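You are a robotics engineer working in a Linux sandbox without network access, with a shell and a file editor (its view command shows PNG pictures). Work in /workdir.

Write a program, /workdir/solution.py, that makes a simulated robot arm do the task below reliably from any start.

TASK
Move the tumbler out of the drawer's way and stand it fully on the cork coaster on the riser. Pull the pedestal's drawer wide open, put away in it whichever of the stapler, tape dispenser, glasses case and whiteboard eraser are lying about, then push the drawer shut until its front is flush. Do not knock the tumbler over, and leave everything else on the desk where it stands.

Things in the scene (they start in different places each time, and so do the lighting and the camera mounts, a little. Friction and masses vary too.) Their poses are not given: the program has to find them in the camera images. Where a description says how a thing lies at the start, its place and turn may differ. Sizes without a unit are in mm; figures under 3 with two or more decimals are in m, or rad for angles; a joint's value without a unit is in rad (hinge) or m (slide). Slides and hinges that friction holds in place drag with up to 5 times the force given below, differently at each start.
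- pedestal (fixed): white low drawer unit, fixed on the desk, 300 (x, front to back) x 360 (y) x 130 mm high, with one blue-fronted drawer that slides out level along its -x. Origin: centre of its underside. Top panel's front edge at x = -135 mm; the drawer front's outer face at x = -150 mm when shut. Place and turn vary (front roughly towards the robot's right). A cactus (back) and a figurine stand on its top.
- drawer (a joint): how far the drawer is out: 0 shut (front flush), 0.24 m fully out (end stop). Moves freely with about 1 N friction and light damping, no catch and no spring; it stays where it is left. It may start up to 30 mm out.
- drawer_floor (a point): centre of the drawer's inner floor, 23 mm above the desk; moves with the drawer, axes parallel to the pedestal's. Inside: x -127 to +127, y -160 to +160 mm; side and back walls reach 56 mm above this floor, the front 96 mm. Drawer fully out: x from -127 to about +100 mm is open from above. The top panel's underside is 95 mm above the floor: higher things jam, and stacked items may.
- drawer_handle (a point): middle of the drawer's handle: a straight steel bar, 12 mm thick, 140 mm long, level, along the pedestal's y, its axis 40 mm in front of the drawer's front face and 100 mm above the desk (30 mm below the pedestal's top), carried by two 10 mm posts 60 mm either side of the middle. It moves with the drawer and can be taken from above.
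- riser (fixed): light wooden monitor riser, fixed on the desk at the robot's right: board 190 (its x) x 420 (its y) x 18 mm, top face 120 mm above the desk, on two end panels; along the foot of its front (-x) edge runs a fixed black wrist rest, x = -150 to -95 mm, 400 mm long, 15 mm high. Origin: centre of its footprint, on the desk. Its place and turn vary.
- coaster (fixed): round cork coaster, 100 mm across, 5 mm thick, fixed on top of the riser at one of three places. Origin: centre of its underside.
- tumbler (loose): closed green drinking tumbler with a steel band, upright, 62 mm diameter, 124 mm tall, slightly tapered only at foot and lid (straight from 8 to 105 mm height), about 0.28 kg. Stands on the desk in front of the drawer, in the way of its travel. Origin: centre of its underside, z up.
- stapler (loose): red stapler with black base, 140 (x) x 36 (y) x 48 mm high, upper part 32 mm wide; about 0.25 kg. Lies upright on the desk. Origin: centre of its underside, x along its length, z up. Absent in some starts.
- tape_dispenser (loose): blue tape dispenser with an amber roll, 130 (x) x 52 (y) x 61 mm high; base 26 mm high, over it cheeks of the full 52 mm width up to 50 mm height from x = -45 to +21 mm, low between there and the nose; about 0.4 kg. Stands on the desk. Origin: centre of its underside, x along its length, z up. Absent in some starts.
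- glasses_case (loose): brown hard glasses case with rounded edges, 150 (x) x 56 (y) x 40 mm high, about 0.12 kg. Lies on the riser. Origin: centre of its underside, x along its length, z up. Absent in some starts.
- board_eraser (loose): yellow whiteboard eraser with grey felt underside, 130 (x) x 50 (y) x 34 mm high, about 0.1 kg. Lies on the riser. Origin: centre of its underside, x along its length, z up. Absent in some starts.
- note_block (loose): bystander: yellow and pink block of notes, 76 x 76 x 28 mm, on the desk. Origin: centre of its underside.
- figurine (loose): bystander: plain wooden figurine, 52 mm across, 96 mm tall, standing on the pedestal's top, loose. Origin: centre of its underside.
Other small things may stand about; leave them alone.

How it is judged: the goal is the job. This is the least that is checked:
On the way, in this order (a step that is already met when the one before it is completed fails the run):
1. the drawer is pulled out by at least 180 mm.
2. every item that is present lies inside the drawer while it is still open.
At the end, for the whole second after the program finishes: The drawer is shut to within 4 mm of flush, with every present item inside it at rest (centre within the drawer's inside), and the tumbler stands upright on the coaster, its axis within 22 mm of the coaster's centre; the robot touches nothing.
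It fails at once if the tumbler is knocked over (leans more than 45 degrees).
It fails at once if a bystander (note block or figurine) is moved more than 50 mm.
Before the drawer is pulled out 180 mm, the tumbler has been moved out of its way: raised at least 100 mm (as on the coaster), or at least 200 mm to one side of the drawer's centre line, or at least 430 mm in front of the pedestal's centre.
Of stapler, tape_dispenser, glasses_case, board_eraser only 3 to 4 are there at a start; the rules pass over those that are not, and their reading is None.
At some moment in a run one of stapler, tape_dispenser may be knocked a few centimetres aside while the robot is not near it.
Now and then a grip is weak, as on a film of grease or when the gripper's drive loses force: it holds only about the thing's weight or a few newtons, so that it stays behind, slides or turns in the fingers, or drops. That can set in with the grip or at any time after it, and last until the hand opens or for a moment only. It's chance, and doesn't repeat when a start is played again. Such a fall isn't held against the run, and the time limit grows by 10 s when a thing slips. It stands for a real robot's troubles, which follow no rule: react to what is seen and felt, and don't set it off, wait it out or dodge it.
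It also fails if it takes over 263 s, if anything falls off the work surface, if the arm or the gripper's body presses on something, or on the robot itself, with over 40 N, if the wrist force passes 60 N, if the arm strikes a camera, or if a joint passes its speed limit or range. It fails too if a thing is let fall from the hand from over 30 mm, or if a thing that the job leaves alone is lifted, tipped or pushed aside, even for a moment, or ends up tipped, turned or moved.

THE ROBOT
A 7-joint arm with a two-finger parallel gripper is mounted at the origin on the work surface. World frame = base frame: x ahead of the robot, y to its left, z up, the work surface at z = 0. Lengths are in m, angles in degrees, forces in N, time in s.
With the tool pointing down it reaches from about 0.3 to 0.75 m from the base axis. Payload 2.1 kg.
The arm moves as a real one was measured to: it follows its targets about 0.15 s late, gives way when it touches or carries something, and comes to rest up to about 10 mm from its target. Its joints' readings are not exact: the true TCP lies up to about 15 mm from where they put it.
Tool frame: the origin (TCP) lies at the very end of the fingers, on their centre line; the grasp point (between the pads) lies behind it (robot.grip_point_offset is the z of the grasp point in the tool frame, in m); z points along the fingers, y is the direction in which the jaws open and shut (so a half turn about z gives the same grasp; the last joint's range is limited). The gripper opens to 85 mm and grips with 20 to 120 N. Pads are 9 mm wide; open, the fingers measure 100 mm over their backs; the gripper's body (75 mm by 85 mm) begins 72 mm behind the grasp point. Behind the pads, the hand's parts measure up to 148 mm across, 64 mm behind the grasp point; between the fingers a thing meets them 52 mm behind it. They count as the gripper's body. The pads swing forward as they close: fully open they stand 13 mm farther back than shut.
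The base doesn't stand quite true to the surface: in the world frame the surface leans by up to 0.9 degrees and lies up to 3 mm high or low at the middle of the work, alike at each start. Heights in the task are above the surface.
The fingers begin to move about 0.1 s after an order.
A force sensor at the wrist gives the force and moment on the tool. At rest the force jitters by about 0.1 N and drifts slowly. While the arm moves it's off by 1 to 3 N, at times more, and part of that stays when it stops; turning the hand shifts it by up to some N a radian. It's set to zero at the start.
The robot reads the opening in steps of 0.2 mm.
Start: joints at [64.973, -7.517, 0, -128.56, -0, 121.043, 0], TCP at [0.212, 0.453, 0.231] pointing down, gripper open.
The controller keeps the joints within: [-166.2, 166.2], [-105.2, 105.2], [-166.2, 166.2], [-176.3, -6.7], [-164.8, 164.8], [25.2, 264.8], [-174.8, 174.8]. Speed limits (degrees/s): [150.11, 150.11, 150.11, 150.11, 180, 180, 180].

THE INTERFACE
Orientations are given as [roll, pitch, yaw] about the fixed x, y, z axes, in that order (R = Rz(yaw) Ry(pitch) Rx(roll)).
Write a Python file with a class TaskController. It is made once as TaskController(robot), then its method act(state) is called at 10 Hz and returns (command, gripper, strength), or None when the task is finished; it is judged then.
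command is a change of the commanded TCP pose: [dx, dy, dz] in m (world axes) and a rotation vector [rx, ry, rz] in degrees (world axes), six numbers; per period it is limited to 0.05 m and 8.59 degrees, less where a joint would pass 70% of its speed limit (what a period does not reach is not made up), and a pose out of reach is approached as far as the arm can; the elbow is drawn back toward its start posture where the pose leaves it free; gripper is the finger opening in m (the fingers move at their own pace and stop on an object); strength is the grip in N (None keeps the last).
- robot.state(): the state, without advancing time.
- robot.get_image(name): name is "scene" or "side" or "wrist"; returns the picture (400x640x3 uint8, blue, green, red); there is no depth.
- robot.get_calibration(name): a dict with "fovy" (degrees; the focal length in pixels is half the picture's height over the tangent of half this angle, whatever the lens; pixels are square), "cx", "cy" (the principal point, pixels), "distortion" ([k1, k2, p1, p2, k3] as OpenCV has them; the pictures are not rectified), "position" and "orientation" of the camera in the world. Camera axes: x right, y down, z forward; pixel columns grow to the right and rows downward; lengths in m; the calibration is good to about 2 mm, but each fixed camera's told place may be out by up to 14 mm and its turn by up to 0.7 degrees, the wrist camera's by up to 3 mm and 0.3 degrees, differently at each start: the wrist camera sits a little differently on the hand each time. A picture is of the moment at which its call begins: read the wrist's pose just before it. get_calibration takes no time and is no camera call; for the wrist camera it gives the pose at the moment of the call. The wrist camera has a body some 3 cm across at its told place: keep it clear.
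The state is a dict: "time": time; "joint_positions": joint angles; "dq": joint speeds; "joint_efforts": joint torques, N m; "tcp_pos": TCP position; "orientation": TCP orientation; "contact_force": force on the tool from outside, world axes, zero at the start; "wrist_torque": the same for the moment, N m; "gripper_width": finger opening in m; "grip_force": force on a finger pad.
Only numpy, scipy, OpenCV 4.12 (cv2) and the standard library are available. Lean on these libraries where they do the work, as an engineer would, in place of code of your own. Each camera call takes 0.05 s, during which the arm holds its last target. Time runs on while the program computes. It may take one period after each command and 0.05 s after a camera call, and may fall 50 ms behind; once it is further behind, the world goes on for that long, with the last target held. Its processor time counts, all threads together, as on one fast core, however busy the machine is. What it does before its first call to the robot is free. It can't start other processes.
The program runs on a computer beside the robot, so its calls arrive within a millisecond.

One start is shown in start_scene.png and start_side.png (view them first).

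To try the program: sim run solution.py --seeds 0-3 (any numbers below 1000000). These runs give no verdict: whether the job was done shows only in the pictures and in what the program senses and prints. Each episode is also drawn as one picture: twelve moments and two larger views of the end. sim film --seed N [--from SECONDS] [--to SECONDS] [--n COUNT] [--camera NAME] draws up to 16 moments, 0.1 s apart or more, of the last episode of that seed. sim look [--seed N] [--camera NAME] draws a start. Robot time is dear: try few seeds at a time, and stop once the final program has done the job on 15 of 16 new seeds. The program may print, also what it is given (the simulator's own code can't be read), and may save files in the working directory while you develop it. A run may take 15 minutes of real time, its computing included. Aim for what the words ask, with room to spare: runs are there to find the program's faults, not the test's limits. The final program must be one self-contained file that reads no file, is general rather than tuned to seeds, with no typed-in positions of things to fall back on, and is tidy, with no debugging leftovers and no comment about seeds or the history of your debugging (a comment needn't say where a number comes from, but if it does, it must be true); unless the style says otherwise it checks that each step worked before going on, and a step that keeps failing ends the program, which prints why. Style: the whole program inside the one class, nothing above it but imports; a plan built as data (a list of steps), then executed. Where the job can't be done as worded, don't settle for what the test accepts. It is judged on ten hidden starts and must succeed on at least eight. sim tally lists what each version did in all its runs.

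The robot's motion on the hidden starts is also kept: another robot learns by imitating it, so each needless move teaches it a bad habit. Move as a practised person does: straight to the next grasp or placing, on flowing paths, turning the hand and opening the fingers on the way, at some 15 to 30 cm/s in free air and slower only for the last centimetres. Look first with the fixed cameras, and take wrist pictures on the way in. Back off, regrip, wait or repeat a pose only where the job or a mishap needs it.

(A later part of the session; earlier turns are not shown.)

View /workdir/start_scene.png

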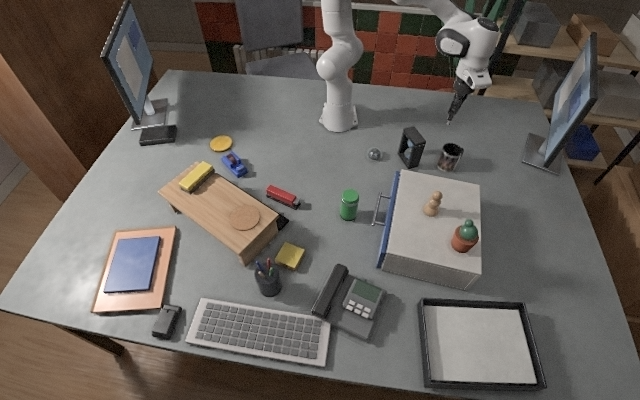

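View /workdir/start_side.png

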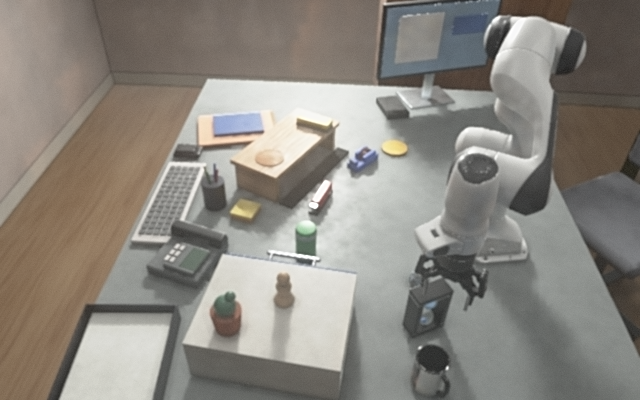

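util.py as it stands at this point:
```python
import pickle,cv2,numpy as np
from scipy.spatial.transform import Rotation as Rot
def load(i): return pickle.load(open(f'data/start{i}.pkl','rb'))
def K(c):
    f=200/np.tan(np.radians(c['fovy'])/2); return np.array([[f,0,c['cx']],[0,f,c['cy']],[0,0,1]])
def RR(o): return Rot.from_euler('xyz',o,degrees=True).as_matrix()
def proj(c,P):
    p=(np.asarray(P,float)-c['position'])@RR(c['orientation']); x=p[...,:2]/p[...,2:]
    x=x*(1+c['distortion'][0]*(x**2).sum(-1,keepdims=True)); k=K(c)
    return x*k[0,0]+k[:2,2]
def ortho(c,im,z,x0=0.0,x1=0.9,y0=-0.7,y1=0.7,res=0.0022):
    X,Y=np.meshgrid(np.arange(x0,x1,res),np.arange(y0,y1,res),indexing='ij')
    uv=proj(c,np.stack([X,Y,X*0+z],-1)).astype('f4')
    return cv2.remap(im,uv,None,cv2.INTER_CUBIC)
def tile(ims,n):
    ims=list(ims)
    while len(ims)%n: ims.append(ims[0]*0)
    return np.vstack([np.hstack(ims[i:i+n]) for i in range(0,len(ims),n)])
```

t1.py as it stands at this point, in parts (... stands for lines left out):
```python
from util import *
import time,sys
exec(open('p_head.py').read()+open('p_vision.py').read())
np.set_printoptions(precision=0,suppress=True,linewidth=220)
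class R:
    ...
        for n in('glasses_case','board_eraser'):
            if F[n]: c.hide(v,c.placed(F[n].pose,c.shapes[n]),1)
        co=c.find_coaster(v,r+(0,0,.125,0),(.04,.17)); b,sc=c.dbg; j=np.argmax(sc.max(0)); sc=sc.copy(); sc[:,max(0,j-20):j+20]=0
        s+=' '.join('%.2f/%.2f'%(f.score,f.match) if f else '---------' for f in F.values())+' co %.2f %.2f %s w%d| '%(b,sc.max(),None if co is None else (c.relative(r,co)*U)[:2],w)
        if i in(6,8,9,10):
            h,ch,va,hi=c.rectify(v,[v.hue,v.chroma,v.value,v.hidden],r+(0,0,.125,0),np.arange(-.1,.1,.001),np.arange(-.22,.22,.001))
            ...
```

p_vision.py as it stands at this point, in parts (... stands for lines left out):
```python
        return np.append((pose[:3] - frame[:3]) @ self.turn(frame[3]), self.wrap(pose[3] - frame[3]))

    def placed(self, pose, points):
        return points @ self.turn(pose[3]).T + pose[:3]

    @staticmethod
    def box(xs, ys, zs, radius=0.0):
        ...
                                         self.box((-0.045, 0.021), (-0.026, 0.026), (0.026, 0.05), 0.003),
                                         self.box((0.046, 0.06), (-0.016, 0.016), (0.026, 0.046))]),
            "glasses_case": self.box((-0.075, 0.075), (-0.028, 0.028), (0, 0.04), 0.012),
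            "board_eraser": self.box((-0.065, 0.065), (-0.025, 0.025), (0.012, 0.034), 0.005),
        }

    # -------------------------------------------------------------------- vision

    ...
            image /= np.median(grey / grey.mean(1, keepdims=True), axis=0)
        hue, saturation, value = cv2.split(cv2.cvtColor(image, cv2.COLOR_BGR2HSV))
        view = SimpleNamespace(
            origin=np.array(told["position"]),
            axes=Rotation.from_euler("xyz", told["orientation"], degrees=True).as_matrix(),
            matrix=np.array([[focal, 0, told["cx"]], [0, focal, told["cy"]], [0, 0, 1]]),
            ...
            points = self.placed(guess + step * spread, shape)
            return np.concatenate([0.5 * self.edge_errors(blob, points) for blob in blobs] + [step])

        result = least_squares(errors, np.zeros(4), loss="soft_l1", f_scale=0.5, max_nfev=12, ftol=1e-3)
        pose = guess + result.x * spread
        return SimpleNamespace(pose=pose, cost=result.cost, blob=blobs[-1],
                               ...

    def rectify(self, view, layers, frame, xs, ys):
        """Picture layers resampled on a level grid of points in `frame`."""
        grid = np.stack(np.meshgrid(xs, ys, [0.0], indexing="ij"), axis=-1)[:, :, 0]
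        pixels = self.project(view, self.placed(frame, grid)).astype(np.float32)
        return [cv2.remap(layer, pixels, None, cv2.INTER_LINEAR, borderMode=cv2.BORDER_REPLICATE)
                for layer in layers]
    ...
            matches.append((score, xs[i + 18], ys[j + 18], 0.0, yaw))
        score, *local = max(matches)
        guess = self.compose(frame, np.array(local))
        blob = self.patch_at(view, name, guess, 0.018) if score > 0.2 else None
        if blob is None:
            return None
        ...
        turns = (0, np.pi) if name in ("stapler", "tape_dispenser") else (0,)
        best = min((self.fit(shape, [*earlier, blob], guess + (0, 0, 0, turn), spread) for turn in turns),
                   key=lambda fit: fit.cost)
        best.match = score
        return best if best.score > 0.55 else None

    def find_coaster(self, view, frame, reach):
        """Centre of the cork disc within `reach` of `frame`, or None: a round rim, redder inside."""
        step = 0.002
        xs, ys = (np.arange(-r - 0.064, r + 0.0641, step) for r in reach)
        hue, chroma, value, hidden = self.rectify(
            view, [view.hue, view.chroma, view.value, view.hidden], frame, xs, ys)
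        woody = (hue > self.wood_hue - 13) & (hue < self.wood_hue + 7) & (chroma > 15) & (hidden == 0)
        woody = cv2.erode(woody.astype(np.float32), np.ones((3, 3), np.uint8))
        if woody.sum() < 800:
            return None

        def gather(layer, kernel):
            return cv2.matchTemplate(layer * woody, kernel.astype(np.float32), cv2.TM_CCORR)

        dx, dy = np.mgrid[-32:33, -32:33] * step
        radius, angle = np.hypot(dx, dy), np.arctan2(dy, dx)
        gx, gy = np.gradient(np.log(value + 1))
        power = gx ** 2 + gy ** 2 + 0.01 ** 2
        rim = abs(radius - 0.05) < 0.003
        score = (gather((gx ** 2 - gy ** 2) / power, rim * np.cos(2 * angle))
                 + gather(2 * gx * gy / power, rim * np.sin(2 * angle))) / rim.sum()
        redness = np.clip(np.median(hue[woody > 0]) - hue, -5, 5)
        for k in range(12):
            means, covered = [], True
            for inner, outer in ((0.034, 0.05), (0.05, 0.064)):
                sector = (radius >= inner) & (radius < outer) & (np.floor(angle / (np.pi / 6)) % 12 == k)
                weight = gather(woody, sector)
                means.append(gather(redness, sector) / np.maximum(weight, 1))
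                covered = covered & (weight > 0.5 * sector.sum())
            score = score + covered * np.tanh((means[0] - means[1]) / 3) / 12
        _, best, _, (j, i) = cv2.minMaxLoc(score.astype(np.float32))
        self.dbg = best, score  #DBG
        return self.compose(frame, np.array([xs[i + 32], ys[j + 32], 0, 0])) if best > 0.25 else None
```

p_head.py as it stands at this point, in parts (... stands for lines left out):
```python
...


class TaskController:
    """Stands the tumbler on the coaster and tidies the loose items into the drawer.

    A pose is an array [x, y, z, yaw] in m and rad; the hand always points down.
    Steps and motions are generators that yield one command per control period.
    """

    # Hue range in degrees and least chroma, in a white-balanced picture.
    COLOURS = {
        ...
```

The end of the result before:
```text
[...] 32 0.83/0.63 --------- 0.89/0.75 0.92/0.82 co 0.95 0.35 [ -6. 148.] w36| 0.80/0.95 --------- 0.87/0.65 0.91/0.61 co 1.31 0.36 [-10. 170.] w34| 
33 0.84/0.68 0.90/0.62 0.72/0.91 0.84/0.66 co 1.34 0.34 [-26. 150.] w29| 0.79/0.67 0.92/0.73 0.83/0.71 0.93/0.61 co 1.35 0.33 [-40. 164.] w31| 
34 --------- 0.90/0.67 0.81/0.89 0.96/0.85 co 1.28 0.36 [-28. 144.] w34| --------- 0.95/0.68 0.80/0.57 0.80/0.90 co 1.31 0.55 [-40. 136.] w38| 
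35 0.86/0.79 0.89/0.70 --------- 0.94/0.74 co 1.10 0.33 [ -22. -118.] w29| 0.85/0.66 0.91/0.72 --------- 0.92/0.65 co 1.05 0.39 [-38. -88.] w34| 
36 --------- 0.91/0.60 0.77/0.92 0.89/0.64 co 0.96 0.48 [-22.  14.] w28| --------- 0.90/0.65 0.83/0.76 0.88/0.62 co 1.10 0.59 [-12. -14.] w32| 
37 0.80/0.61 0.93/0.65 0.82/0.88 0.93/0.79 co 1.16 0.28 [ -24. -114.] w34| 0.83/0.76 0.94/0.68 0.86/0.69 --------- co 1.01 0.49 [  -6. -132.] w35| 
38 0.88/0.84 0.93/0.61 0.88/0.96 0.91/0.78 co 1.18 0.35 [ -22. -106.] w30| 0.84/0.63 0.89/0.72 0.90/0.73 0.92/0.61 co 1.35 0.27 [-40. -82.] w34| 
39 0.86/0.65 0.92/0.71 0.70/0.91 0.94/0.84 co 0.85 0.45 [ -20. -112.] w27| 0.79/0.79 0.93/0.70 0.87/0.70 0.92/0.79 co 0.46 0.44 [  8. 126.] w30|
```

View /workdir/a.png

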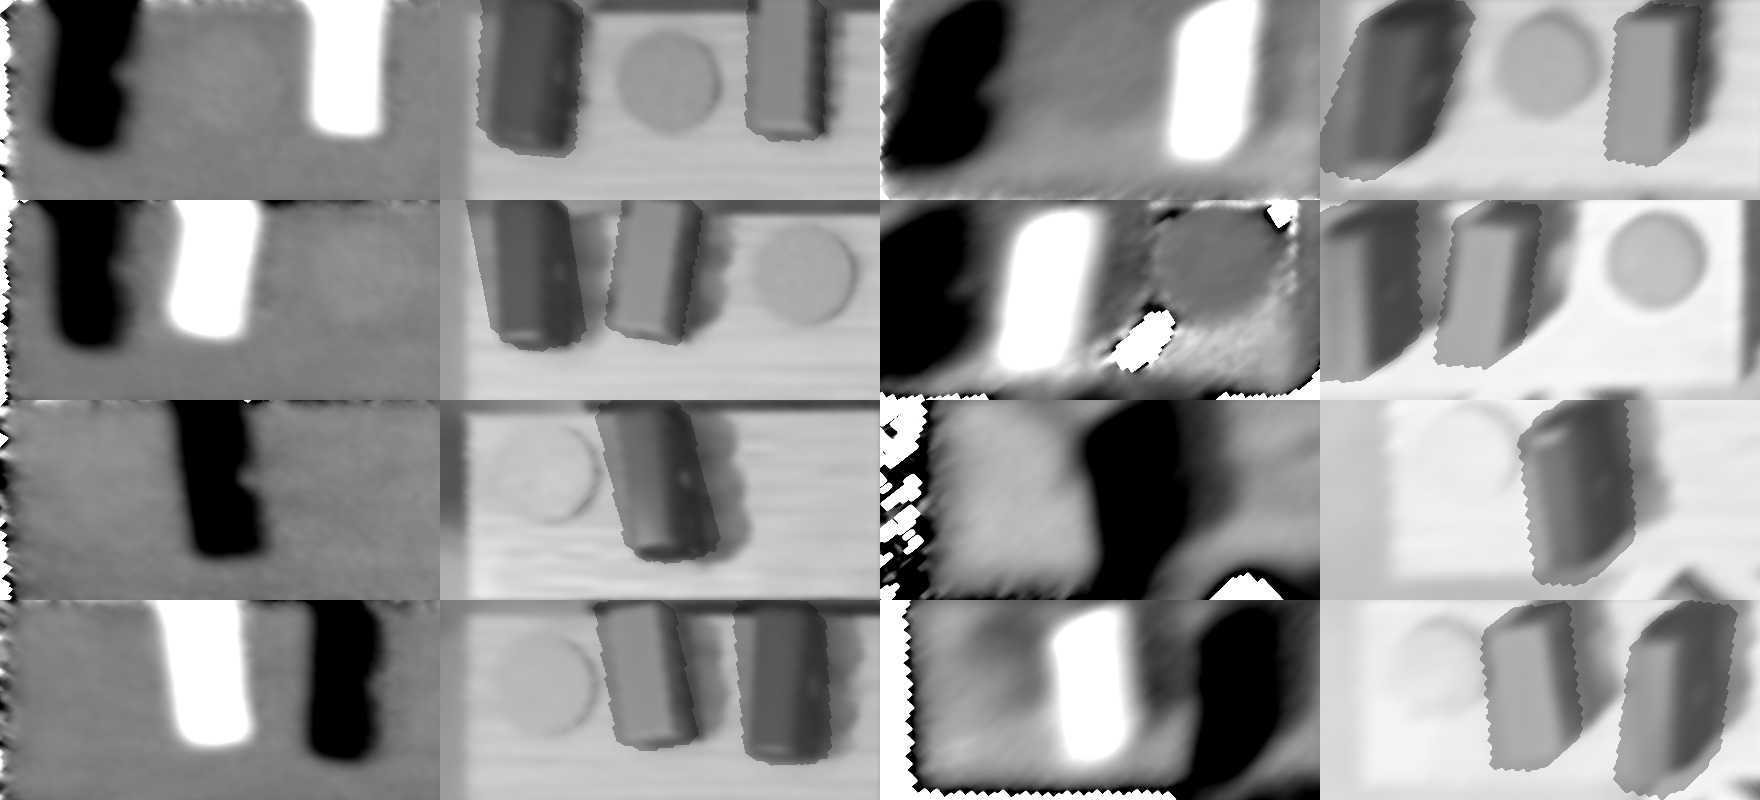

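```bash
cd /workdir; python3 - <<'E'
s=open('p_vision.py').read()
a=s.index('    def find_coaster')
s=s[:a]+'''    def find_coaster(self, view, frame, reach):
        """Centre of the cork disc within `reach` of `frame`, found by its round rim, or None."""
        step = 0.002
        xs, ys = (np.arange(-r - 0.054, r + 0.0541, step) for r in reach)
        for name in self.items:
            self.hide(view, self.placed(self.poses[name], self.shapes[name]), 1)
        chroma, value, hidden = self.rectify(view, [view.chroma, view.value, view.hidden], frame, xs, ys)
        dx, dy = np.mgrid[-27:28, -27:28] * step
        rim, angle = abs(np.hypot(dx, dy) - 0.05) < 0.003, np.arctan2(dy, dx)
        gx, gy = np.gradient([np.log(value + 1), 2 * chroma / (value + 1)], axis=(1, 2))
        weight = (hidden == 0) / ((gx ** 2 + gy ** 2).sum(0) + 0.01 ** 2) / rim.sum()
        score = sum(cv2.matchTemplate(np.float32(weight * field.sum(0)), np.float32(rim * wave), cv2.TM_CCORR)
                    for field, wave in ((gx ** 2 - gy ** 2, np.cos(2 * angle)), (2 * gx * gy, np.sin(2 * angle))))
        centres = self.placed(frame, self.grid(xs[27:-27], ys[27:-27]))
        for name in self.items:
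            score[np.linalg.norm(centres - self.poses[name][:3], axis=-1) < 0.075] = 0
        _, best, _, (j, i) = cv2.minMaxLoc(cv2.GaussianBlur(score, (0, 0), 1))
        self.dbg = best, score  #DBG
        return np.append(centres[i, j], frame[3]) if best > 0.25 else None

    def drawer_gap(self, view):
        """How far a nearly shut drawer is out: the strip between its blue front and the white top, or None."""
        xs, ys = np.arange(0, 0.09, 0.001), np.arange(-0.15, 0.151, 0.004)
        blue, chroma, value, hidden = self.rectify(
            view, [self.tinted(view, "front"), view.chroma, view.value, view.hidden],
            self.poses["front"] + (0, 0, self.FRONT_TOP, 0), xs, ys)
        seen = ~hidden.any(0)
        if seen.sum() < 5:
            return None
        white = (chroma < 0.2 * value) & (value > 0.55 * np.median(value[-20:, seen]))
        blue = (blue > 0) & (chroma >= 0.2 * value)
        return 0.001 * np.median((~white & ~blue)[5:65, seen].sum(0))
'''
s=s.replace('''        grid = np.stack(np.meshgrid(xs, ys, [0.0], indexing="ij"), axis=-1)[:, :, 0]
        pixels = self.project(view, self.placed(frame, grid))''','''        pixels = self.project(view, self.placed(frame, self.grid(xs, ys)))''')
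s=s.replace('''        return points @ self.turn(pose[3]).T + pose[:3]
''','''        """World places of points given in the frame of a pose."""
        axes = self.turn(pose[3])
        if len(pose) > 4:
            c, s = np.cos(pose[4]), np.sin(pose[4])
            axes = axes @ [[c, 0, s], [0, 1, 0], [-s, 0, c]]
        return points @ axes.T + pose[:3]

    @staticmethod
    def grid(xs, ys, z=0.0):
        return np.stack(np.meshgrid(xs, ys, [z], indexing="ij"), axis=-1)[:, :, 0]
''')
s=s.replace('''0.034), 0.005),
''','''0.034), 0.005),
            "note_block": self.box((-0.038, 0.038), (-0.038, 0.038), (0.018, 0.028)),
''')
s=s.replace('origin=np.array(told["position"]),','origin=told["position"] + (self.scene_shift if camera == "scene" else 0.0),')
s=s.replace("if score > 0.2 else","if score > 0.33 else").replace("best.match = score","best.match = score  #DBG")
s=s.replace("np.zeros(4), loss","np.zeros(len(guess)), loss")
open('p_vision.py','w').write(s)
E
cat > p_head.py <<'E'
import itertools
from collections import deque
from types import SimpleNamespace

import cv2
import numpy as np
from scipy.interpolate import make_interp_spline
from scipy.optimize import least_squares
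from scipy.spatial.transform import Rotation


class TaskController:
    """Stands the tumbler on the coaster and tidies the loose items into the drawer.

    A pose is an array [x, y, z, yaw] in m and rad; the hand's has a fifth entry, its lean about
    the axis of the jaws. Steps and motions are generators that yield one command per period.
    A step whose check fails raises Mishap and is tried again from wherever things then are.
    """

    class Mishap(Exception):
        """A step did not work."""

    # Hue range in degrees and least chroma, in a white-balanced picture.
    COLOURS = {
        "tumbler": (100, 160, 14),
        "front": (195, 245, 12),
        "riser": (19, 40, 18),
        "stapler": (-14, 8, 22),
        "tape_dispenser": (205, 255, 12),
    }
    # Length, width and height.
    SIZES = {
        "stapler": (0.140, 0.036, 0.048),
        "tape_dispenser": (0.130, 0.052, 0.061),
        "glasses_case": (0.150, 0.056, 0.040),
        "board_eraser": (0.130, 0.050, 0.034),
        "tumbler": (0.062, 0.062, 0.124),
        "note_block": (0.076, 0.076, 0.028),
    }
    # Where the fingertips go on a thing: along its length, and above its underside.
    GRIPS = {
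        "stapler": (-0.003, 0.014),
        "tape_dispenser": (-0.006, 0.013),
        "glasses_case": (0.0, 0.009),
        "board_eraser": (0.0, 0.009),
        "tumbler": (0.0, 0.072),
    }
    RISER_TOP, COASTER_TOP = 0.120, 0.125
    DRAWER_FLOOR, FRONT_TOP, HANDLE_OUT = 0.023, 0.119, 0.040
    WIDE_OPEN, OPEN_ENOUGH, LEAST_OPEN = 0.235, 0.212, 0.188
    FULL_OPENING, GRIP_FORCE, HANDLE_FORCE = 0.085, 60.0, 30.0
    PERIOD, LAG, SPEED, ACCELERATION = 0.1, 0.2, 0.28, 0.6
    TRIES = 5

    def __init__(self, robot):
        cv2.setNumThreads(1)
        self.robot = robot
        self.shapes = self.build_shapes()
        self.colours = dict(self.COLOURS)
        self.poses = {}                 # where each thing is believed to be
        self.items = []                 # the things to put away
        self.strayed = set()            # things that must be looked for afresh
        self.slots = {}                 # each item's place across the drawer
        self.drawer_out = 0.0
        self.scene_shift = np.zeros(3)  # from the scene camera's world to the arm's
        self.load = None                # the thing in the hand
        self.opening, self.strength = self.FULL_OPENING, self.GRIP_FORCE
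        self.state = self.target = self.sent = None
        self.trim = np.zeros(6)         # added to the target against the arm's friction and sag
        self.history = deque(maxlen=8)
        self.program = self.run()

    def act(self, state):
        self.state = state
        return next(self.program, None)
E
cat > p_task.py <<'E'

    # ---------------------------------------------------------------------- plan

    def make_plan(self):
        """The job as a list of (step, arguments...)."""
        nearest_first = sorted(self.items, key=lambda n: np.linalg.norm((self.poses[n] - self.poses["front"])[:3]))
        return [(self.stand_tumbler,),
                (self.open_drawer,),
                *[(self.put_away, name) for name in nearest_first],
                (self.shut_drawer,)]

    def run(self):
        self.target = np.r_[self.state["tcp_pos"], np.radians(self.state["orientation"][2]), 0.0]
        self.sent = self.target[:3].copy(), self.attitude(self.target)
        self.history.append((self.state["time"] - 1.0, self.target))
        if not (yield from self.attempt(self.survey)):
            return
        for step in self.make_plan():
            if not (yield from self.attempt(*step)):
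                return
        print("Done: the tumbler is on the coaster and the drawer is shut on", ", ".join(self.items))

    def attempt(self, step, *arguments):
        """Carry out a step, again after a mishap; returns whether it worked."""
        label = " ".join([step.__name__, *arguments])
        for _ in range(self.TRIES):
            try:
                self.log("STEP", label)  #DBG
                yield from step(*arguments)
                return True
            except self.Mishap as mishap:
                print(f"{self.state['time']:.1f} s, {label}: {mishap}")
                yield self.command(self.target, trimming=False)
        print(f"Giving up: {label} failed {self.TRIES} times, for the reasons above")
        return False

    # --------------------------------------------------------------------- steps

    def survey(self):
        """Find everything in the fixed scene camera."""
        view = self.snap("scene")
        for name in ("tumbler", "front", "riser"):
            self.poses[name] = self.find_large(view, name)
            if self.poses[name] is None:
                raise self.Mishap(f"cannot see the {name}")
        if self.relative(self.poses["front"], self.poses["tumbler"])[0] > 0:
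            self.poses["front"] = self.compose(self.poses["front"], (0.015, 0, 0, np.pi))

        board = self.poses["riser"] + (0, 0, self.RISER_TOP, 0)
        wood = float(np.median(self.rectify(view, [view.hue], board, *np.linspace((-0.08, -0.19), (0.08, 0.19)).T)))
        yellow = (wood + 7, 75, 25)
        self.colours.update(glasses_case=(3, wood - 9, 12), board_eraser=yellow, note_block=yellow)
        desk = self.compose(self.poses["riser"], (-0.2, 0.1, 0, 0))
        if np.hypot(*desk[:2]) > np.hypot(*board[:2]):
            self.poses["riser"][3] += np.pi
            desk = self.compose(self.poses["riser"], (-0.2, 0.1, 0, 0))
        between = self.compose(self.poses["riser"], (-0.08, 0.42, 0, 0))
        for name, frame, reach in (("stapler", desk, (0.25, 0.42)), ("tape_dispenser", desk, (0.25, 0.42)),
                                   ("glasses_case", board, (0.06, 0.19)), ("board_eraser", board, (0.06, 0.19)),
                                   ("note_block", between, (0.22, 0.18))):
            found = self.find_item(self.without_lookalikes(view, name), name, frame, reach)
            if found:
                self.poses[name] = found.pose
        self.items = [name for name in ("tape_dispenser", "board_eraser", "glasses_case", "stapler")
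                      if name in self.poses]
        self.poses["coaster"] = self.find_coaster(view, self.poses["riser"] + (0, 0, self.COASTER_TOP, 0), (0.046, 0.17))
        if self.poses["coaster"] is None:
            raise self.Mishap("cannot see the coaster")

        widths = np.array([self.SIZES[name][1] for name in self.items])
        gap = (0.31 - widths.sum()) / (len(widths) + 1)
        self.slots = dict(zip(self.items, 0.155 - np.cumsum(widths + gap) + widths / 2))
        self.log("survey", *itertools.chain(*self.poses.items()))  #DBG
        yield self.command(self.target)

    def stand_tumbler(self):
        """Carry the tumbler to the middle of the coaster."""
        def spot():
            coaster = self.poses["coaster"]
            azimuth = np.arctan2(coaster[1], coaster[0])
            return np.append(coaster[:3], np.clip(yaw, azimuth - 2.2, azimuth + 2.2))

        def look(view):
            found = self.find_coaster(view, self.poses["coaster"], (0.03, 0.03))
            self.log("coaster", found, self.dbg[0])  #DBG
            if found is not None:
                self.poses["riser"][:2] += found[:2] - self.poses["coaster"][:2]
                self.poses["coaster"] = found

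        yield from self.pick_up("tumbler")
        yaw = self.target[3]
        yield from self.set_down(spot, look, (0.25, 0.19, 0.14), self.FULL_OPENING)
        if np.linalg.norm((self.poses["tumbler"] - self.poses["coaster"])[:2]) > 0.014:
            raise self.Mishap("the tumbler stands off the coaster's middle")

    def open_drawer(self):
        """Take the handle from above and pull the drawer out."""
        def handle():
            return self.hand_pose(self.compose(self.poses["front"], (-self.HANDLE_OUT, 0, 0.083, -np.pi / 2)))

        def look(view):
            if self.track_front(view, seen):
                gap = self.drawer_gap(view) if self.drawer_out < 0.05 else None
                self.drawer_out = self.drawer_out if gap is None else gap
                self.log("gap", gap)  #DBG
            return handle()

        for name in self.items:
            if self.room_beside(name) < self.WIDE_OPEN + 0.06:
                self.track(self.snap("scene"), name, [])
            if self.room_beside(name) < self.OPEN_ENOUGH:
                yield from self.move_aside(name)

        seen = []
        yield from self.reach_for(handle(), 0.036, look, seen, "the drawer's front")
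        view = self.snap("wrist")
        width = yield from self.close_hand(self.HANDLE_FORCE)
        try:
            if not 0.007 < width < 0.018:
                raise self.Mishap("the fingers missed the handle")
            loose = [name for name in self.poses if name in self.SIZES]
            for name in loose:
                if self.room_beside(name) < self.WIDE_OPEN + 0.06:
                    self.track(view, name, [])
            goal = min(self.WIDE_OPEN, *map(self.room_beside, loose))
            self.log("room", goal, width)  #DBG
            if goal < self.LEAST_OPEN:
                raise self.Mishap(f"the {min(loose, key=self.room_beside)} is in the drawer's way")
            yield from self.slide_drawer(self.drawer_out - goal, creep=0.0, force=20.0)
            yield from self.pause(2)
            if not 0.007 < self.state["gripper_width"] < 0.018:
                raise self.Mishap("the handle slipped from the fingers")
        except self.Mishap:
            yield from self.open_hand(0.036)
            raise
        yield from self.open_hand(0.036)
        if self.drawer_out < goal - 0.012:
            raise self.Mishap(f"the drawer came out only {1000 * self.drawer_out:.0f} mm")

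    def room_beside(self, name):
        """How far out the drawer may come and still keep clear of a thing on the desk."""
        rim = self.placed(self.relative(self.poses["front"], self.poses[name]), self.underside(name))
        ahead = rim[(abs(rim[:, 1]) < 0.195) & (rim[:, 0] < 0) & (rim[:, 2] < 0.06)]
        return self.drawer_out - ahead[:, 0].max(initial=-1.0) - 0.015

    def move_aside(self, name):
        """Shift an item that lies in the drawer's way to the nearest free place on the desk."""
        pose, view = self.poses[name], self.snap("scene")
        blocks = self.obstacles(name, drawer_out=self.WIDE_OPEN)
        body = np.vstack([self.underside(name), self.hand_points(self.FULL_OPENING)])
        coloured = np.float32(view.chroma > 25) * (self.tinted(view, name) == 0)

        def cost(spot):
            clutter = self.rectify(view, [coloured], spot, *np.linspace((-0.08, -0.04), (0.08, 0.04), 9).T)[0].mean()
            room = self.clearance(self.placed(spot, body), blocks).min()
            return np.linalg.norm((spot - pose) * (1, 1, 1, 0.05)) + 20 * max(0.03 - room, 0) + 0.5 * clutter

        steps = np.arange(-0.2, 0.21, 0.04)
        spots = [pose + (dx, dy, 0, turn) for dx, dy, turn in itertools.product(steps, steps, (-0.6, 0, 0.6))]
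        best = min((spot for spot in spots if 0.33 < np.hypot(*spot[:2]) < 0.62), key=cost)
        self.log("aside", name, pose, best, cost(best))  #DBG
        yield from self.pick_up(name)
        best[3] = self.target[3] + self.wrap(best[3] - self.target[3], np.pi)
        best[2] = self.poses[name][2]
        yield from self.set_down(lambda: best, None, (), self.load.width + 0.02)

    def put_away(self, name):
        """Lay an item in its place in the drawer, lengthwise to the drawer's travel."""
        def spot():
            return self.compose(self.poses["front"], (0.016 + self.drawer_out / 2, self.slots[name], self.DRAWER_FLOOR, 0))

        yield from self.pick_up(name)
        seen = []
        yield from self.set_down(spot, lambda view: self.track_front(view, seen), (0.2, 0.11), self.load.width + 0.012)
        x, y, z, _ = self.relative(self.poses["front"], self.poses[name])
        self.log("in drawer", self.relative(self.poses["front"], self.poses[name]), self.slots[name])  #DBG
        if not (0.04 < x < 0.25 and abs(y) < 0.15 and z < self.DRAWER_FLOOR + 0.02):
            raise self.Mishap("it does not lie on the drawer's floor")

    def shut_drawer(self):
        """Push the handle with the fingertips until the drawer stops, then see that it is flush."""
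        def start():
            return self.hand_pose(self.compose(self.poses["front"], (-reach - 0.016, 0, 0.082, 0)))

        def look(view):
            self.track_front(view, seen)
            return start()

        reach, seen = self.HANDLE_OUT + 0.0105, []
        yield from self.reach_for(start(), 0.05, look, seen, "the drawer's front", (0.14,))
        stopped = yield from self.slide_drawer(self.drawer_out + 0.016 + 0.025, creep=0.035, force=13.0, lead=reach)
        left = self.drawer_out
        away = self.target + np.r_[self.turn(self.poses["front"][3]) @ (-0.02, 0, 0.0), 0, 0]
        above = self.target + (0, 0, 0.14, 0, 0)
        yield from self.follow(self.curve(self.target, away, above, 20))
        yield from self.pause(2)
        view = self.snap("wrist")
        self.track_front(view, [])
        gap = self.drawer_gap(view)
        self.log("shut", stopped, left, gap)  #DBG
        if not stopped or left > 0.012 or (gap or 0) > 0.004:
            raise self.Mishap("the drawer is not flush")

    # ------------------------------------------------------------------ handling

    def slide_drawer(self, distance, creep, force, lead=HANDLE_OUT):
        """Move the hand along the drawer's travel, `lead` ahead of its front; returns whether it met a stop."""
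        def resisted():
            return np.sign(distance) * (calm - self.state["contact_force"]) @ inward > force

        front, calm = self.poses["front"], self.state["contact_force"]
        inward = self.turn(front[3])[:, 0]
        path = np.linspace(self.target, self.target + np.r_[distance * inward, 0, 0], 60)
        stopped = yield from self.follow(path, speed=0.18, creep=creep, until=resisted, trimming=distance > 0)
        yield from self.pause(1 if stopped else 3)
        moved = (self.state["tcp_pos"] - front[:3]) @ inward + lead
        self.poses["front"] = front + np.append(moved * inward, 0)
        self.drawer_out -= moved
        self.log("slid", stopped, self.drawer_out)  #DBG
        return stopped

    def choose_grasp(self, name, near=None):
        """The hand pose and opening that take a thing with the most room and the least turning."""
        pose, (along, height), width = self.poses[name], self.GRIPS[name], self.SIZES[name][1]
        blocks, options = self.obstacles(name), []
        if name == "tumbler":
            away = pose - self.poses["coaster"]
            easy_yaw = np.arctan2(away[1], away[0])
            yaws, shifts, leans = easy_yaw + np.radians(np.arange(-90, 91, 15)), (0,), (0,)
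            if near is not None:
                yaws = (near[3],)
        else:
            easy_yaw = (self.target[3] + self.poses["front"][3]) / 2
            yaws, shifts, leans = (pose[3], pose[3] + np.pi), (0, -0.012, 0.012), (0, -0.2, 0.2, -0.4, 0.4)
        for margin in (0.03, 0.016):
            opening = min(width + margin + 0.02 * (name in self.strayed), self.FULL_OPENING)
            body = self.hand_points(opening)
            for yaw, shift, lean in itertools.product(yaws, shifts, leans):
                place = self.placed(pose, np.array([along + shift, 0, height - self.pad_retreat(width)]))
                hand = self.hand_pose(np.append(place, yaw), lean)
                if near is not None:
                    hand[3] = near[3] + self.wrap(hand[3] - near[3])
                    if abs(hand[3] - near[3]) > np.pi / 2:
                        continue
                elif abs(hand[3] - np.arctan2(hand[1], hand[0])) > 2.7:
                    continue
                room = self.clearance(self.placed(hand, body), blocks).min()
                cost = (max(0.012 - room, 0) + 0.002 * abs(hand[3] - easy_yaw) + 0.3 * abs(shift)
                        + 0.012 * abs(lean) - 0.2 * margin)
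                options.append(SimpleNamespace(hand=hand, opening=opening, room=room, cost=cost))
        return min(options, key=lambda option: option.cost)

    def pick_up(self, name):
        """Close the hand on a thing, aiming with the wrist camera on the way in."""
        def look(view):
            if self.track(view, name, seen):
                better = self.choose_grasp(name, near=grasp.hand)
                self.opening = better.opening
                self.log("   grasp", better.hand, better.opening, better.room)  #DBG
                return better.hand

        if self.load:
            return
        if name in self.strayed:
            yield from self.search(name)
        grasp, seen, expected = self.choose_grasp(name), [], self.poses[name]
        try:
            yield from self.reach_for(grasp.hand, grasp.opening, look, seen, f"the {name}")
        except self.Mishap:
            self.strayed.add(name)
            raise
        if name == "tumbler" and not self.scene_shift.any():
            self.scene_shift[:2] = (self.poses[name] - expected)[:2]
            for other in self.poses.keys() - {name}:
                self.poses[other][:3] += self.scene_shift
        width = yield from self.close_hand(self.GRIP_FORCE)
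        self.log("closed", width, self.state["grip_force"], self.hand_now(), self.target)  #DBG
        if not 0.024 < width < 0.07:
            self.strayed.add(name)
            yield from self.open_hand(self.FULL_OPENING if width > 0.07 else grasp.opening)
            raise self.Mishap("the fingers missed it")
        self.strayed.discard(name)
        held = self.relative(self.hand_now(), self.poses[name])
        held[1], held[3] = 0.0, np.pi * round(held[3] / np.pi)
        self.load = SimpleNamespace(name=name, width=width, pose=np.append(held, 0.0), lean=self.target[4])

    def set_down(self, spot, look, stations, opening):
        """Carry the load to spot(), lower it until it is felt to stand, let go and see where it lies."""
        def goal():
            place = spot()
            return self.hand_pose(place - np.append(self.turn(place[3]) @ load.pose[:3], 0), load.lean)

        def revise(view):
            self.track_load(view)
            look(view)
            return goal()

        load = self.load
        touched = yield from self.travel(goal(), revise, stations, beyond=0.025)
        self.log("touch", touched, (self.hand_now() - goal()[:4]))  #DBG
        if not touched:
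            raise self.Mishap("felt nothing to stand it on")
        yield from self.open_hand(min(opening, self.FULL_OPENING))
        self.poses[load.name] = self.compose(self.hand_now(), load.pose)
        if not self.track(self.snap("wrist"), load.name, [], reach=0.02):
            self.strayed.add(load.name)
            raise self.Mishap("it is not where it was put")

    def reach_for(self, goal, opening, look, seen, what, stations=(0.24, 0.15, 0.085)):
        """Bring the empty hand to a thing that `look` must have seen before the last centimetres."""
        def revise(view):
            better = look(view)
            if next(taken) == len(stations) and not seen:
                raise self.Mishap(f"the wrist camera does not see {what}")
            return better

        taken = itertools.count(1)
        if (yield from self.travel(goal, revise, stations, opening=opening)):
            if self.target[2] > goal[2] + 0.012:
                raise self.Mishap(f"the hand met something on its way down to {what}")
            yield self.command(self.target + (0, 0, 0.006, 0, 0))

    def close_hand(self, strength):
        """Close the fingers until they stand still; returns their opening."""
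        self.opening, self.strength = 0.0, strength
        for period in range(15):
            before = self.state["gripper_width"]
            yield self.command(self.target, trimming=period < 2)
            if period > 1 and before - self.state["gripper_width"] < 0.001:
                break
        return self.state["gripper_width"]

    def open_hand(self, opening):
        self.load, self.opening = None, opening
        for _ in range(10):
            yield self.command(self.target, trimming=False)
            if self.state["gripper_width"] > opening - 0.004:
                return

    def check_load(self):
        """Notice when the fingers have shut on nothing."""
        if self.load and self.state["gripper_width"] < min(self.load.width - 0.012, 0.6 * self.load.width):
            name = self.load.name
            self.poses[name] = self.compose(self.hand_now(), self.load.pose)
            self.poses[name][2] = self.level_at(self.poses[name])
            self.strayed.add(name)
            self.load = None
            raise self.Mishap(f"the {name} slipped from the fingers")

    # ------------------------------------------------------------ keeping track

    def level_at(self, pose):
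        """Height of what a thing would lie on at this place."""
        x, y, _, _ = self.relative(self.poses["front"], pose)
        if abs(y) < 0.18 and 0 < x < self.drawer_out + 0.3:
            return self.DRAWER_FLOOR if x < self.drawer_out + 0.03 else 0.13
        x, y, _, _ = self.relative(self.poses["riser"], pose)
        return self.RISER_TOP if abs(x) < 0.095 and abs(y) < 0.21 else 0.0

    def search(self, name):
        """Find a thing that is no longer where it was believed to be."""
        yield from self.pause(3)
        for camera in ("wrist", "scene", "side"):
            view = self.without_lookalikes(self.snap(camera), name)
            for level in (0.0, self.DRAWER_FLOOR, self.RISER_TOP):
                found = self.find_item(view, name, np.r_[self.poses[name][:2], level, 0], (0.2, 0.2))
                if found and self.level_at(found.pose) == level:
                    self.poses[name] = found.pose
                    return
        raise self.Mishap(f"cannot find the {name}")

    def without_lookalikes(self, view, name):
        """A view in which the other known things of about this thing's colour are hidden."""
        view = SimpleNamespace(**{**vars(view), "hidden": view.hidden.copy()})
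        for pair in ({"front", "tape_dispenser"}, {"stapler", "glasses_case"}, {"board_eraser", "note_block"}):
            if name in pair:
                for other in (pair & self.poses.keys()) - {name, self.load and self.load.name}:
                    self.hide(view, self.placed(self.poses[other], self.shapes[other]), 4)
        return view

    def track(self, view, name, seen, reach=0.07):
        """Update a loose thing's pose from a view and from the patches `seen` just before; returns success."""
        view, pose = self.without_lookalikes(view, name), self.poses[name]
        if name == "tumbler":
            blob = self.patch_at(view, name, pose, reach / 2)
            found = blob and self.fit(self.shapes[name], [*seen, blob], pose, np.array([0.03, 0.03, 0.004, 1e-4]))
        else:
            found = self.find_item(view, name, pose, (reach, reach), seen, 0.004)
        self.log("  track", name, *((found.pose, found.score, found.cost, len(found.blob.edge)) if found else ()))  #DBG
        self.show(view, name, found)  #DBG
        if not found or found.score < 0.55 or len(found.blob.edge) < 36:
            return False
        seen.append(found.blob)
        self.poses[name] = found.pose
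        return True

    def track_front(self, view, seen):
        """Update the pose of the drawer's front likewise."""
        view, pose = self.without_lookalikes(view, "front"), self.poses["front"]
        blob = self.patch_at(view, "front", pose, 0.025)
        found = blob and self.fit(self.shapes["front"], [*seen, blob], pose, np.array([0.01, 0.01, 0.003, 0.03]))
        self.log("  front", *((found.pose, found.score, found.cost, len(found.blob.edge)) if found else ()))  #DBG
        self.show(view, "front", found)  #DBG
        if not found or found.score < 0.6:
            return False
        seen.append(blob)
        self.poses["front"] = found.pose
        return True

    def track_load(self, view):
        """See how the load sits in the fingers, then hide it in the view."""
        load, shape = self.load, self.shapes[self.load.name]
        hand = view.hand_axes @ self.attitude((0, 0, 0, 0, load.lean)).as_matrix().T
        inner = SimpleNamespace(**{**vars(self.without_lookalikes(view, load.name)),
                                   "origin": (view.origin - view.hand_place) @ hand, "axes": hand.T @ view.axes})
        blob = self.patch_at(inner, load.name, load.pose, 0.012)
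        found = blob and self.fit(shape, [blob], load.pose, np.array([0.003, 0.003, 0.002, 0.02, 0.05]))
        self.log("  load", load.pose, *((found.pose, found.score, found.cost, len(found.blob.edge)) if found else ()))  #DBG
        self.show(inner, load.name, found)  #DBG
        if found and found.score > 0.7:
            load.pose[:2] = found.pose[0], np.clip(found.pose[1], -0.004, 0.004)
        inner.hidden = view.hidden
        self.hide(inner, self.placed(load.pose, np.vstack([shape, self.underside(load.name)])), 5)

    # ------------------------------------------------------------- keeping clear

    def underside(self, name):
        length, width, _ = self.SIZES[name]
        return self.grid(np.linspace(-length / 2, length / 2, 7), np.linspace(-width / 2, width / 2, 3)).reshape(-1, 3)

    def hand_points(self, opening):
        """Points on the fingers, the gripper's body and the wrist camera."""
        across = np.linspace(-1, 1, 4)
        faces = [self.grid(0.038 * across, 0.043 * across, z) for z in (0.091, 0.15)]
        faces.append(self.grid(0.02 * across - 0.082, 0.03 * across - 0.01, 0.153))
        return np.vstack(self.hand_parts(opening) + [face.reshape(-1, 3) for face in faces])

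    def obstacles(self, but=None, drawer_out=None):
        """Upright blocks (frame, x range, y range, top) round everything known, but for one thing."""
        out = self.drawer_out if drawer_out is None else drawer_out
        front, riser = self.compose(self.poses["front"], (self.drawer_out - out, 0, 0, 0)), self.poses["riser"]
        blocks = [(front, (0, 0.023), (-0.18, 0.18), self.FRONT_TOP),
                  (front, (-0.046, 0), (-0.07, 0.07), 0.106),                 # handle
                  (front, (0, out + 0.02), (0.16, 0.18), 0.079),              # drawer's sides
                  (front, (0, out + 0.02), (-0.18, -0.16), 0.079),
                  (front, (out + 0.015, out + 0.3), (-0.18, 0.18), 0.13),     # pedestal
                  (front, (out + 0.07, out + 0.3), (-0.17, 0.17), 0.24),      # figurine and cactus
                  (riser, (-0.095, 0.095), (-0.21, 0.21), self.RISER_TOP),
                  (riser, (-0.15, -0.095), (-0.2, 0.2), 0.015)]               # wrist rest
        for name in (self.SIZES.keys() & self.poses.keys()) - {but}:
            length, width, height = self.SIZES[name]
            frame = np.append(self.poses[name][:3], riser[3]) if name == "tumbler" else self.poses[name]
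            blocks.append((frame, (-length / 2, length / 2), (-width / 2, width / 2), height))
        return blocks

    def clearance(self, points, blocks):
        """How far each point stays outside the nearest block; negative inside one."""
        least = np.inf
        for frame, (x0, x1), (y0, y1), top in blocks:
            x, y, z = self.turn(frame[3]).T @ (points.reshape(-1, 3) - frame[:3]).T
            aside = np.maximum(abs(x - (x0 + x1) / 2) - (x1 - x0) / 2, abs(y - (y0 + y1) / 2) - (y1 - y0) / 2)
            least = np.minimum(least, np.maximum(aside, z - top))
        return least.reshape(points.shape[:-1])

    @staticmethod
    def curve(start, corner, end, count):
        """Points on the parabola that rounds a corner."""
        t = np.linspace(0, 1, count)[:, None]
        return (1 - t) ** 2 * start + 2 * t * (1 - t) * corner + t ** 2 * end

    def arch(self, goal, rise, height, bow):
        """Hand poses: up by `rise`, across at `height` in a line bowed towards the base, and down to the goal."""
        start = self.target
        span = max(np.linalg.norm((goal - start)[:2]), 1e-3)
        bend = min(0.13 / span, 0.48)
        leave, enter = max(start[2] + rise, height - 0.08), max(goal[2] + 0.05, height - 0.08)
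        share, z = np.vstack([np.linspace((0, start[2]), (0, leave), 5)[:-1],
                              self.curve((0, leave), (0, height), (bend, height), 12)[:-1],
                              np.linspace((bend, height), (1 - bend, height), 16)[:-1],
                              self.curve((1 - bend, height), (1, height), (1, enter), 12)[:-1],
                              np.linspace((1, enter), (1, goal[2]), 12)]).T
        path = start + share[:, None] * (goal - start)
        middle = (start + goal)[:2] / 2
        bow = np.clip(np.linalg.norm(middle) - 0.34, -0.2, bow)
        path[:, :2] -= np.outer(4 * share * (1 - share) * bow * min(span / 0.3, 1), middle / np.linalg.norm(middle))
        path[:, 2] = z
        return path, share * span

    def route(self, goal, opening):
        """The lowest arch to the goal that keeps the hand and its load clear of everything."""
        body, blocks = self.hand_points(opening), self.obstacles(self.load and self.load.name)
        rise = 0.015 if self.load else 0.04
        if self.load:
            upright = self.placed(self.load.pose, self.underside(self.load.name))
            body = np.vstack([body, self.placed(np.array([0, 0, 0, 0, -self.load.lean]), upright)])
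        if self.clearance(self.placed(self.target, body), blocks).min() > 0.03 and self.target[2] > 0.06:
            rise = 0.001
        lowest = max(self.target[2] + 1.6 * rise, goal[2] + 0.085)
        options = []
        for extra, bow in itertools.product(np.arange(0, 0.2, 0.025), (0.0, 0.06, 0.12)):
            path, across = self.arch(goal, rise, lowest + extra, bow)
            checked = np.r_[0, 4:42:2, len(path) - 1]
            room = self.clearance(np.array([self.placed(pose, body) for pose in path[checked]]), blocks).min(1)
            wanted = np.minimum(room[0] + 0.3 * across, room[-1] + 0.3 * (across[-1] - across)) - 0.003
            options.append(((np.minimum(wanted[checked], 0.028) - room).max(), path))
            if options[-1][0] <= 0:
                break
        self.log("route", len(options), lowest + extra, bow, min(o[0] for o in options))  #DBG
        return min(options, key=lambda option: round(max(option[0], 0), 3))[1]

    # -------------------------------------------------------------------- motion

    def hand_pose(self, pose, lean=0.0):
        """A pose for the hand, its yaw counted within the last joint's turn."""
        azimuth = np.arctan2(pose[1], pose[0])
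        return np.r_[pose[:3], azimuth + self.wrap(pose[3] - azimuth), lean]

    def hand_now(self):
        yaw = self.target[3] + self.wrap(np.radians(self.state["orientation"][2]) - self.target[3])
        return np.append(self.state["tcp_pos"], yaw)

    @staticmethod
    def attitude(hand):
        return Rotation.from_euler("xyz", (np.pi, hand[4], hand[3]))

    def travel(self, goal, look, stations, opening=None, beyond=0.0):
        """Arch over to the goal and feel on for `beyond` below it; returns whether the hand touched down.

        At each of `stations`, a distance before the goal, `look` gets a wrist picture and may return a better goal.
        """
        def watch(left):
            if opening and not path_cleared and (left < length - 0.07 or left < 0.1):
                self.opening = opening
                path_cleared.append(True)
            if views:
                better = look(views.pop())
                return None if better is None else better - goal
            if due and left - beyond < due[0]:
                due.pop(0)
                views.append(self.snap("wrist"))

        def touched():
            forces.append(self.state["contact_force"][2])
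            lowering = self.target[2] < self.history[0][1][2] - 0.005
            return lowering and forces[-1] - np.median(forces) > 4.5

        path = self.route(goal, self.load.width if self.load else max(opening, self.opening))
        if beyond:
            path = np.vstack([path[:-1], np.linspace(goal, goal - (0, 0, beyond, 0, 0), 8)])
        length = np.linalg.norm(np.diff(path[:, :3], axis=0), axis=1).sum()
        due, views, forces, path_cleared = list(stations), [], deque(maxlen=15), []
        return (yield from self.follow(path, creep=beyond and beyond + 0.006, until=touched, watch=watch))

    def schedule(self, path, speed, creep):
        """When to pass each pose of a path: gently from rest, slower in bends, creeping over its last stretch."""
        moves = np.diff(path * (1, 1, 1, 0.17, 0.17), axis=0)
        steps = np.maximum(np.linalg.norm(moves, axis=1), 1e-6)
        along = np.r_[0, np.cumsum(steps)]
        bends = np.linalg.norm(np.diff(moves / steps[:, None], axis=0), axis=1) * 2 / (steps[1:] + steps[:-1])
        limit = np.minimum(speed, 0.035 + 3.0 * np.maximum(along[-1] - along - creep, 0))
        limit = np.minimum(limit, np.r_[0, np.sqrt(1.5 / (bends + 1e-6)), 0])
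        speeds = np.sqrt((limit ** 2 + 2 * self.ACCELERATION * abs(along[:, None] - along)).min(1))
        return np.r_[0, np.cumsum(2 * steps / (speeds[1:] + speeds[:-1]))]

    def follow(self, path, speed=SPEED, creep=0.0, until=None, watch=None, trimming=True):
        """Move along a path, blending in the shifts that `watch` asks for; returns whether `until` ended it."""
        times = self.schedule(path, speed, creep)
        along = np.r_[0, np.cumsum(np.linalg.norm(np.diff(path[:, :3], axis=0), axis=1))]
        pose_at = make_interp_spline(times, path, k=1)
        wanted, eased, shift = np.zeros((3, 5))
        clock = 0.0
        while True:
            self.check_load()
            if until and until():
                self.target = np.r_[self.state["tcp_pos"], self.target[3:]]
                self.history.extend([(self.state["time"] - self.LAG, self.target)] * self.history.maxlen)
                return True
            astray = np.linalg.norm((wanted - shift) * (1, 1, 1, 0.05, 0.05))
            if clock >= times[-1] and astray < 0.001:
                return False
            left = along[-1] - np.interp(clock, times, along)
            asked = watch(left) if watch else None
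            wanted = wanted if asked is None else asked
            eased = eased + 0.55 * (wanted - eased)
            shift = shift + 0.55 * (eased - shift)
            clock += self.PERIOD * (0.3 if astray > 0.008 and left < 0.08 + creep else 1.0)
            yield self.command(pose_at(min(clock, times[-1])) + shift, trimming)

    def pause(self, periods):
        for _ in range(periods):
            yield self.command(self.target, trimming=False)

    def command(self, target, trimming=True):
        """The order that moves the hand to `target`; in free air its remaining error is trimmed away."""
        now = self.state["time"]
        if trimming:
            times, poses = zip(*self.history)
            due = np.array([np.interp(now - self.LAG, times, column) for column in np.transpose(poses)])
            actual = Rotation.from_euler("xyz", self.state["orientation"], degrees=True)
            error = np.r_[due[:3] - self.state["tcp_pos"], (self.attitude(due) * actual.inv()).as_rotvec()]
            bound = np.repeat((0.02, 0.06), 3)
            self.trim = np.clip(self.trim + 0.22 * error, -bound, bound)
        self.target = target
        self.history.append((now, target))
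        place, attitude = self.sent
        move = target[:3] + self.trim[:3] - place
        turn = (Rotation.from_rotvec(self.trim[3:]) * self.attitude(target) * attitude.inv()).as_rotvec()
        move *= 0.045 / max(np.linalg.norm(move), 0.045)
        turn *= 0.148 / max(np.linalg.norm(turn), 0.148)
        self.sent = place + move, Rotation.from_rotvec(turn) * attitude
        return np.r_[move, np.degrees(turn)], self.opening, self.strength
E
cat > p_dbg.py <<'E'

    def log(self, *a):
        def f(x):
            if isinstance(x, np.ndarray):
                return '[' + ' '.join('%.1f' % v for v in x * np.array([1e3, 1e3, 1e3, 57.3, 57.3])[:len(x)]) + ']'
            return '%.3f' % x if isinstance(x, (float, np.floating)) else str(x)
        print('%.2f' % self.state['time'], *map(f, a))

    def show(self, view, name, found):
        self._shows.append((view.idx, name, view.hidden.copy(), found and (self.silhouette(view, self.placed(found.pose, self.shapes[name])), found.blob.edge, found.pose)))

    _snap = snap
    def snap(self, camera):
        r = self.robot; c = r.get_calibration(camera); im = r.get_image(camera)
        self.robot = SimpleNamespace(get_calibration=lambda n: c, get_image=lambda n: im, state=lambda: self.state)
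        v = self._snap(camera); self.robot = r
        v.idx = len(self._pics); self._pics.append((camera, self.state, c, im)); return v

    _act = act
    def act(self, state):
        import time, pickle, traceback
        if self.state is None: self._pics, self._shows, self._tr = [], [], []
        t = time.process_time()
        try: out = self._act(state)
        except Exception: traceback.print_exc(); print(traceback.format_exc()); out = None
        self._tr.append((state, self.target, self.trim, self.opening, time.process_time() - t))
        if out is None or (np.linalg.norm(state['contact_force']) > 42):
            k = '%.5f' % self._pics[0][2]['position'][0]
            pickle.dump((self._pics, self._shows, self._tr), open('data/r_%s.pkl' % k, 'wb')); print('KEY', k)
        return out
E
cat > go.sh <<'E'
#!/bin/bash
cd /workdir
cat p_head.py p_task.py p_vision.py | grep -v '#DBG' > solution.py
cat p_head.py p_task.py p_vision.py p_dbg.py > dev.py
[ -z "$1" ] && exit
sim run dev.py --seeds $1 > run.log
python3 - <<'P'
import re,os
for b in re.split(r'(?m)^(?=seed \d+:)',open('run.log').read())[1:]:
    s=re.match(r'seed (\d+)',b)[1]; open(f'data/log{s}.txt','w').write(b)
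    k=re.search(r'KEY (\S+)',b)
    if k and os.path.exists(f'data/r_{k[1]}.pkl'): os.rename(f'data/r_{k[1]}.pkl',f'data/run{s}.pkl')
P
E
chmod +x go.sh; ./go.sh
cat > t1.py <<'E'
from util import *
import time,sys
exec(open('dev.py').read())
np.set_printoptions(precision=0,suppress=True,linewidth=220)
class R:
    def __init__(s,d): s.d=d
    def get_calibration(s,n): return s.d[n][0]
    def get_image(s,n): return s.d[n][1]
    def state(s): return s.d['st']
U=np.array([1e3,1e3,1e3,57.3]); ims=[]
TaskController.log=lambda *a:0
for i in range(int(sys.argv[1]),int(sys.argv[2])):
    d=load(i);c=TaskController(R(d));c.act(d['st']);P=c.poses
    b,sc=c.dbg; j=np.argmax(sc.max(0)); sc=sc.copy(); sc[:,max(0,j-20):j+20]=0
    far=max(np.hypot(*c.compose(P['front'],(-.1,y,0,0))[:2]) for y in c.slots.values())
    print(i,''.join(n[0] for n in c.items).ljust(4),'co %.2f %.2f'%(b,sc.max()),(c.relative(P['riser'],P['coaster'])*U)[:2],P['front']*U,'far %.2f'%far,'room %.3f'%min(map(c.room_beside,c.items)),'note %.3f'%c.room_beside('note_block') if 'note_block' in P else None)
E
python3 t1.py 0 40
```

```text
0 tbgs co 0.72 0.30 [-30. 146.] [518. 279.   0.  82.] far 0.64 room 0.237 note 0.275
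1 tbgs co 0.77 0.24 [-22. 144.] [521. 289.   0.  99.] far 0.68 room 0.209 note 0.230
2 bg   co 0.79 0.29 [ -22. -104.] [496. 271.   0.  83.] far 0.57 room 0.985 note 0.985
3 tbgs co 0.80 0.24 [ -12. -110.] [492. 260.   0.  93.] far 0.63 room 0.262 note 0.279
4 tbs  co 0.66 0.33 [ -18. -112.] [450. 307.   0.  83.] far 0.57 room 0.251 note 0.985
5 tbgs co 0.77 0.22 [-10.  10.] [513. 222.   0.  88.] far 0.63 room 0.303 note 0.255
6 tbg  co 0.77 0.28 [-18.  10.] [517. 246.  -0.  89.] far 0.62 room 0.221 note 0.302
7 tbgs co 0.73 0.27 [-20.  12.] [485. 313.   0.  85.] far 0.62 room 0.323 note 0.985
8 bgs  co 0.66 0.27 [-26. 146.] [538. 284.   0.  96.] far 0.67 room 0.507 note 0.325
9 tgs  co 0.69 0.32 [ -28. -120.] [631. 167.   0.  96.] far 0.74 room 0.180 note 0.246
10 tbg  co 0.48 0.32 [ -10. -110.] [574. 191.   0.  83.] far 0.66 room 0.440 note 0.230
11 tbs  co 0.82 0.32 [ -22. -110.] [415. 253.   0.  83.] far 0.52 room 0.419 note 0.985
12 tbgs co 0.60 0.23 [-16.  12.] [455. 378.  -0.  84.] far 0.62 room 0.295 note 0.985
13 tbgs co 0.85 0.27 [-10.   4.] [544. 222.   0.  87.] far 0.66 room 0.265 note 0.281
14 tbgs co 0.65 0.31 [ -22. -110.] [527. 278.   0.  98.] far 0.68 room 0.327 note 0.292
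15 tbgs co 0.78 0.22 [-12.  14.] [532. 235.   0.  82.] far 0.64 room 0.184 note 0.985
16 tbgs co 0.74 0.23 [-20. 148.] [514. 156.   0.  89.] far 0.63 room 0.140 note 0.225
17 tbs  co 0.52 0.34 [-18. 148.] [517. 246.   0.  89.] far 0.63 room 0.288 note 0.283
18 bgs  co 0.75 0.32 [  -8. -100.] [522. 235.   0.  83.] far 0.62 room 0.367 note 0.985
19 tbgs co 0.75 0.26 [-20. 156.] [514. 281.   0.  83.] far 0.64 room 0.286 note 0.300
20 tbgs co 0.60 0.32 [-22.  10.] [480. 374.   0.  91.] far 0.66 room 0.470 note 0.400
21 tbg  co 0.59 0.26 [ -18. -112.] [517. 291.   0.  83.] far 0.62 room 0.214 note 0.287
22 tbgs co 0.71 0.30 [-22.  18.] [506. 231.  -0.  93.] far 0.64 room 0.190 note 0.298
23 tbgs co 0.51 0.32 [ -14. -104.] [439. 298.   0.  83.] far 0.57 room 0.245 note 0.985
24 tbgs co 0.60 0.35 [ -22. -112.] [479. 311.   0.  91.] far 0.63 room 0.426 note 0.337
25 tbs  co 0.89 0.30 [ -12. -108.] [433. 150.   0.  87.] far 0.52 room 0.196 note 0.985
26 tbg  co 0.64 0.22 [ -14. -102.] [541. 316.   0.  95.] far 0.68 room 0.425 note 0.335
27 tbs  co 0.47 0.25 [-16.  16.] [511. 219.   0.  88.] far 0.61 room 0.214 note 0.236
28 tbg  co 0.61 0.31 [-16. 152.] [501. 375.   0.  82.] far 0.63 room 0.476 note 0.985
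29 tbgs co 0.62 0.30 [-24. 138.] [540. 200.   0.  87.] far 0.65 room 0.237 note 0.232
30 tgs  co 0.76 0.36 [-20. 140.] [549. 266.   0.  92.] far 0.67 room 0.200 note 0.286
31 tbgs co 0.52 0.27 [-16. 138.] [485. 263.   0.  91.] far 0.62 room 0.207 note 0.277
32 bgs  co 0.60 0.25 [-10. 136.] [429. 264.   0.  87.] far 0.54 room 0.396 note 0.985
33 tbgs co 0.72 0.27 [-20. 152.] [533. 205.   0.  86.] far 0.65 room 0.293 note 0.266
34 tbg  co 0.69 0.33 [-24. 148.] [534. 224.   0.  94.] far 0.64 room 0.985 note 0.236
35 tbs  co 0.67 0.35 [ -24. -106.] [573. 178.   0.  99.] far 0.69 room 0.189 note 0.276
36 tbg  co 0.70 0.32 [-22.  14.] [526. 289.   0.  89.] far 0.64 room 0.527 note 0.348
37 tbgs co 0.66 0.37 [ -24. -106.] [577. 200.  -0.  94.] far 0.71 room 0.202 note 0.222
38 tbgs co 0.62 0.35 [ -22. -106.] [470. 330.   0.  93.] far 0.63 room 0.451 note 0.249
39 tbgs co 0.69 0.28 [ -20. -114.] [482. 269.   0.  87.] far 0.61 room 0.236 note 0.985
```

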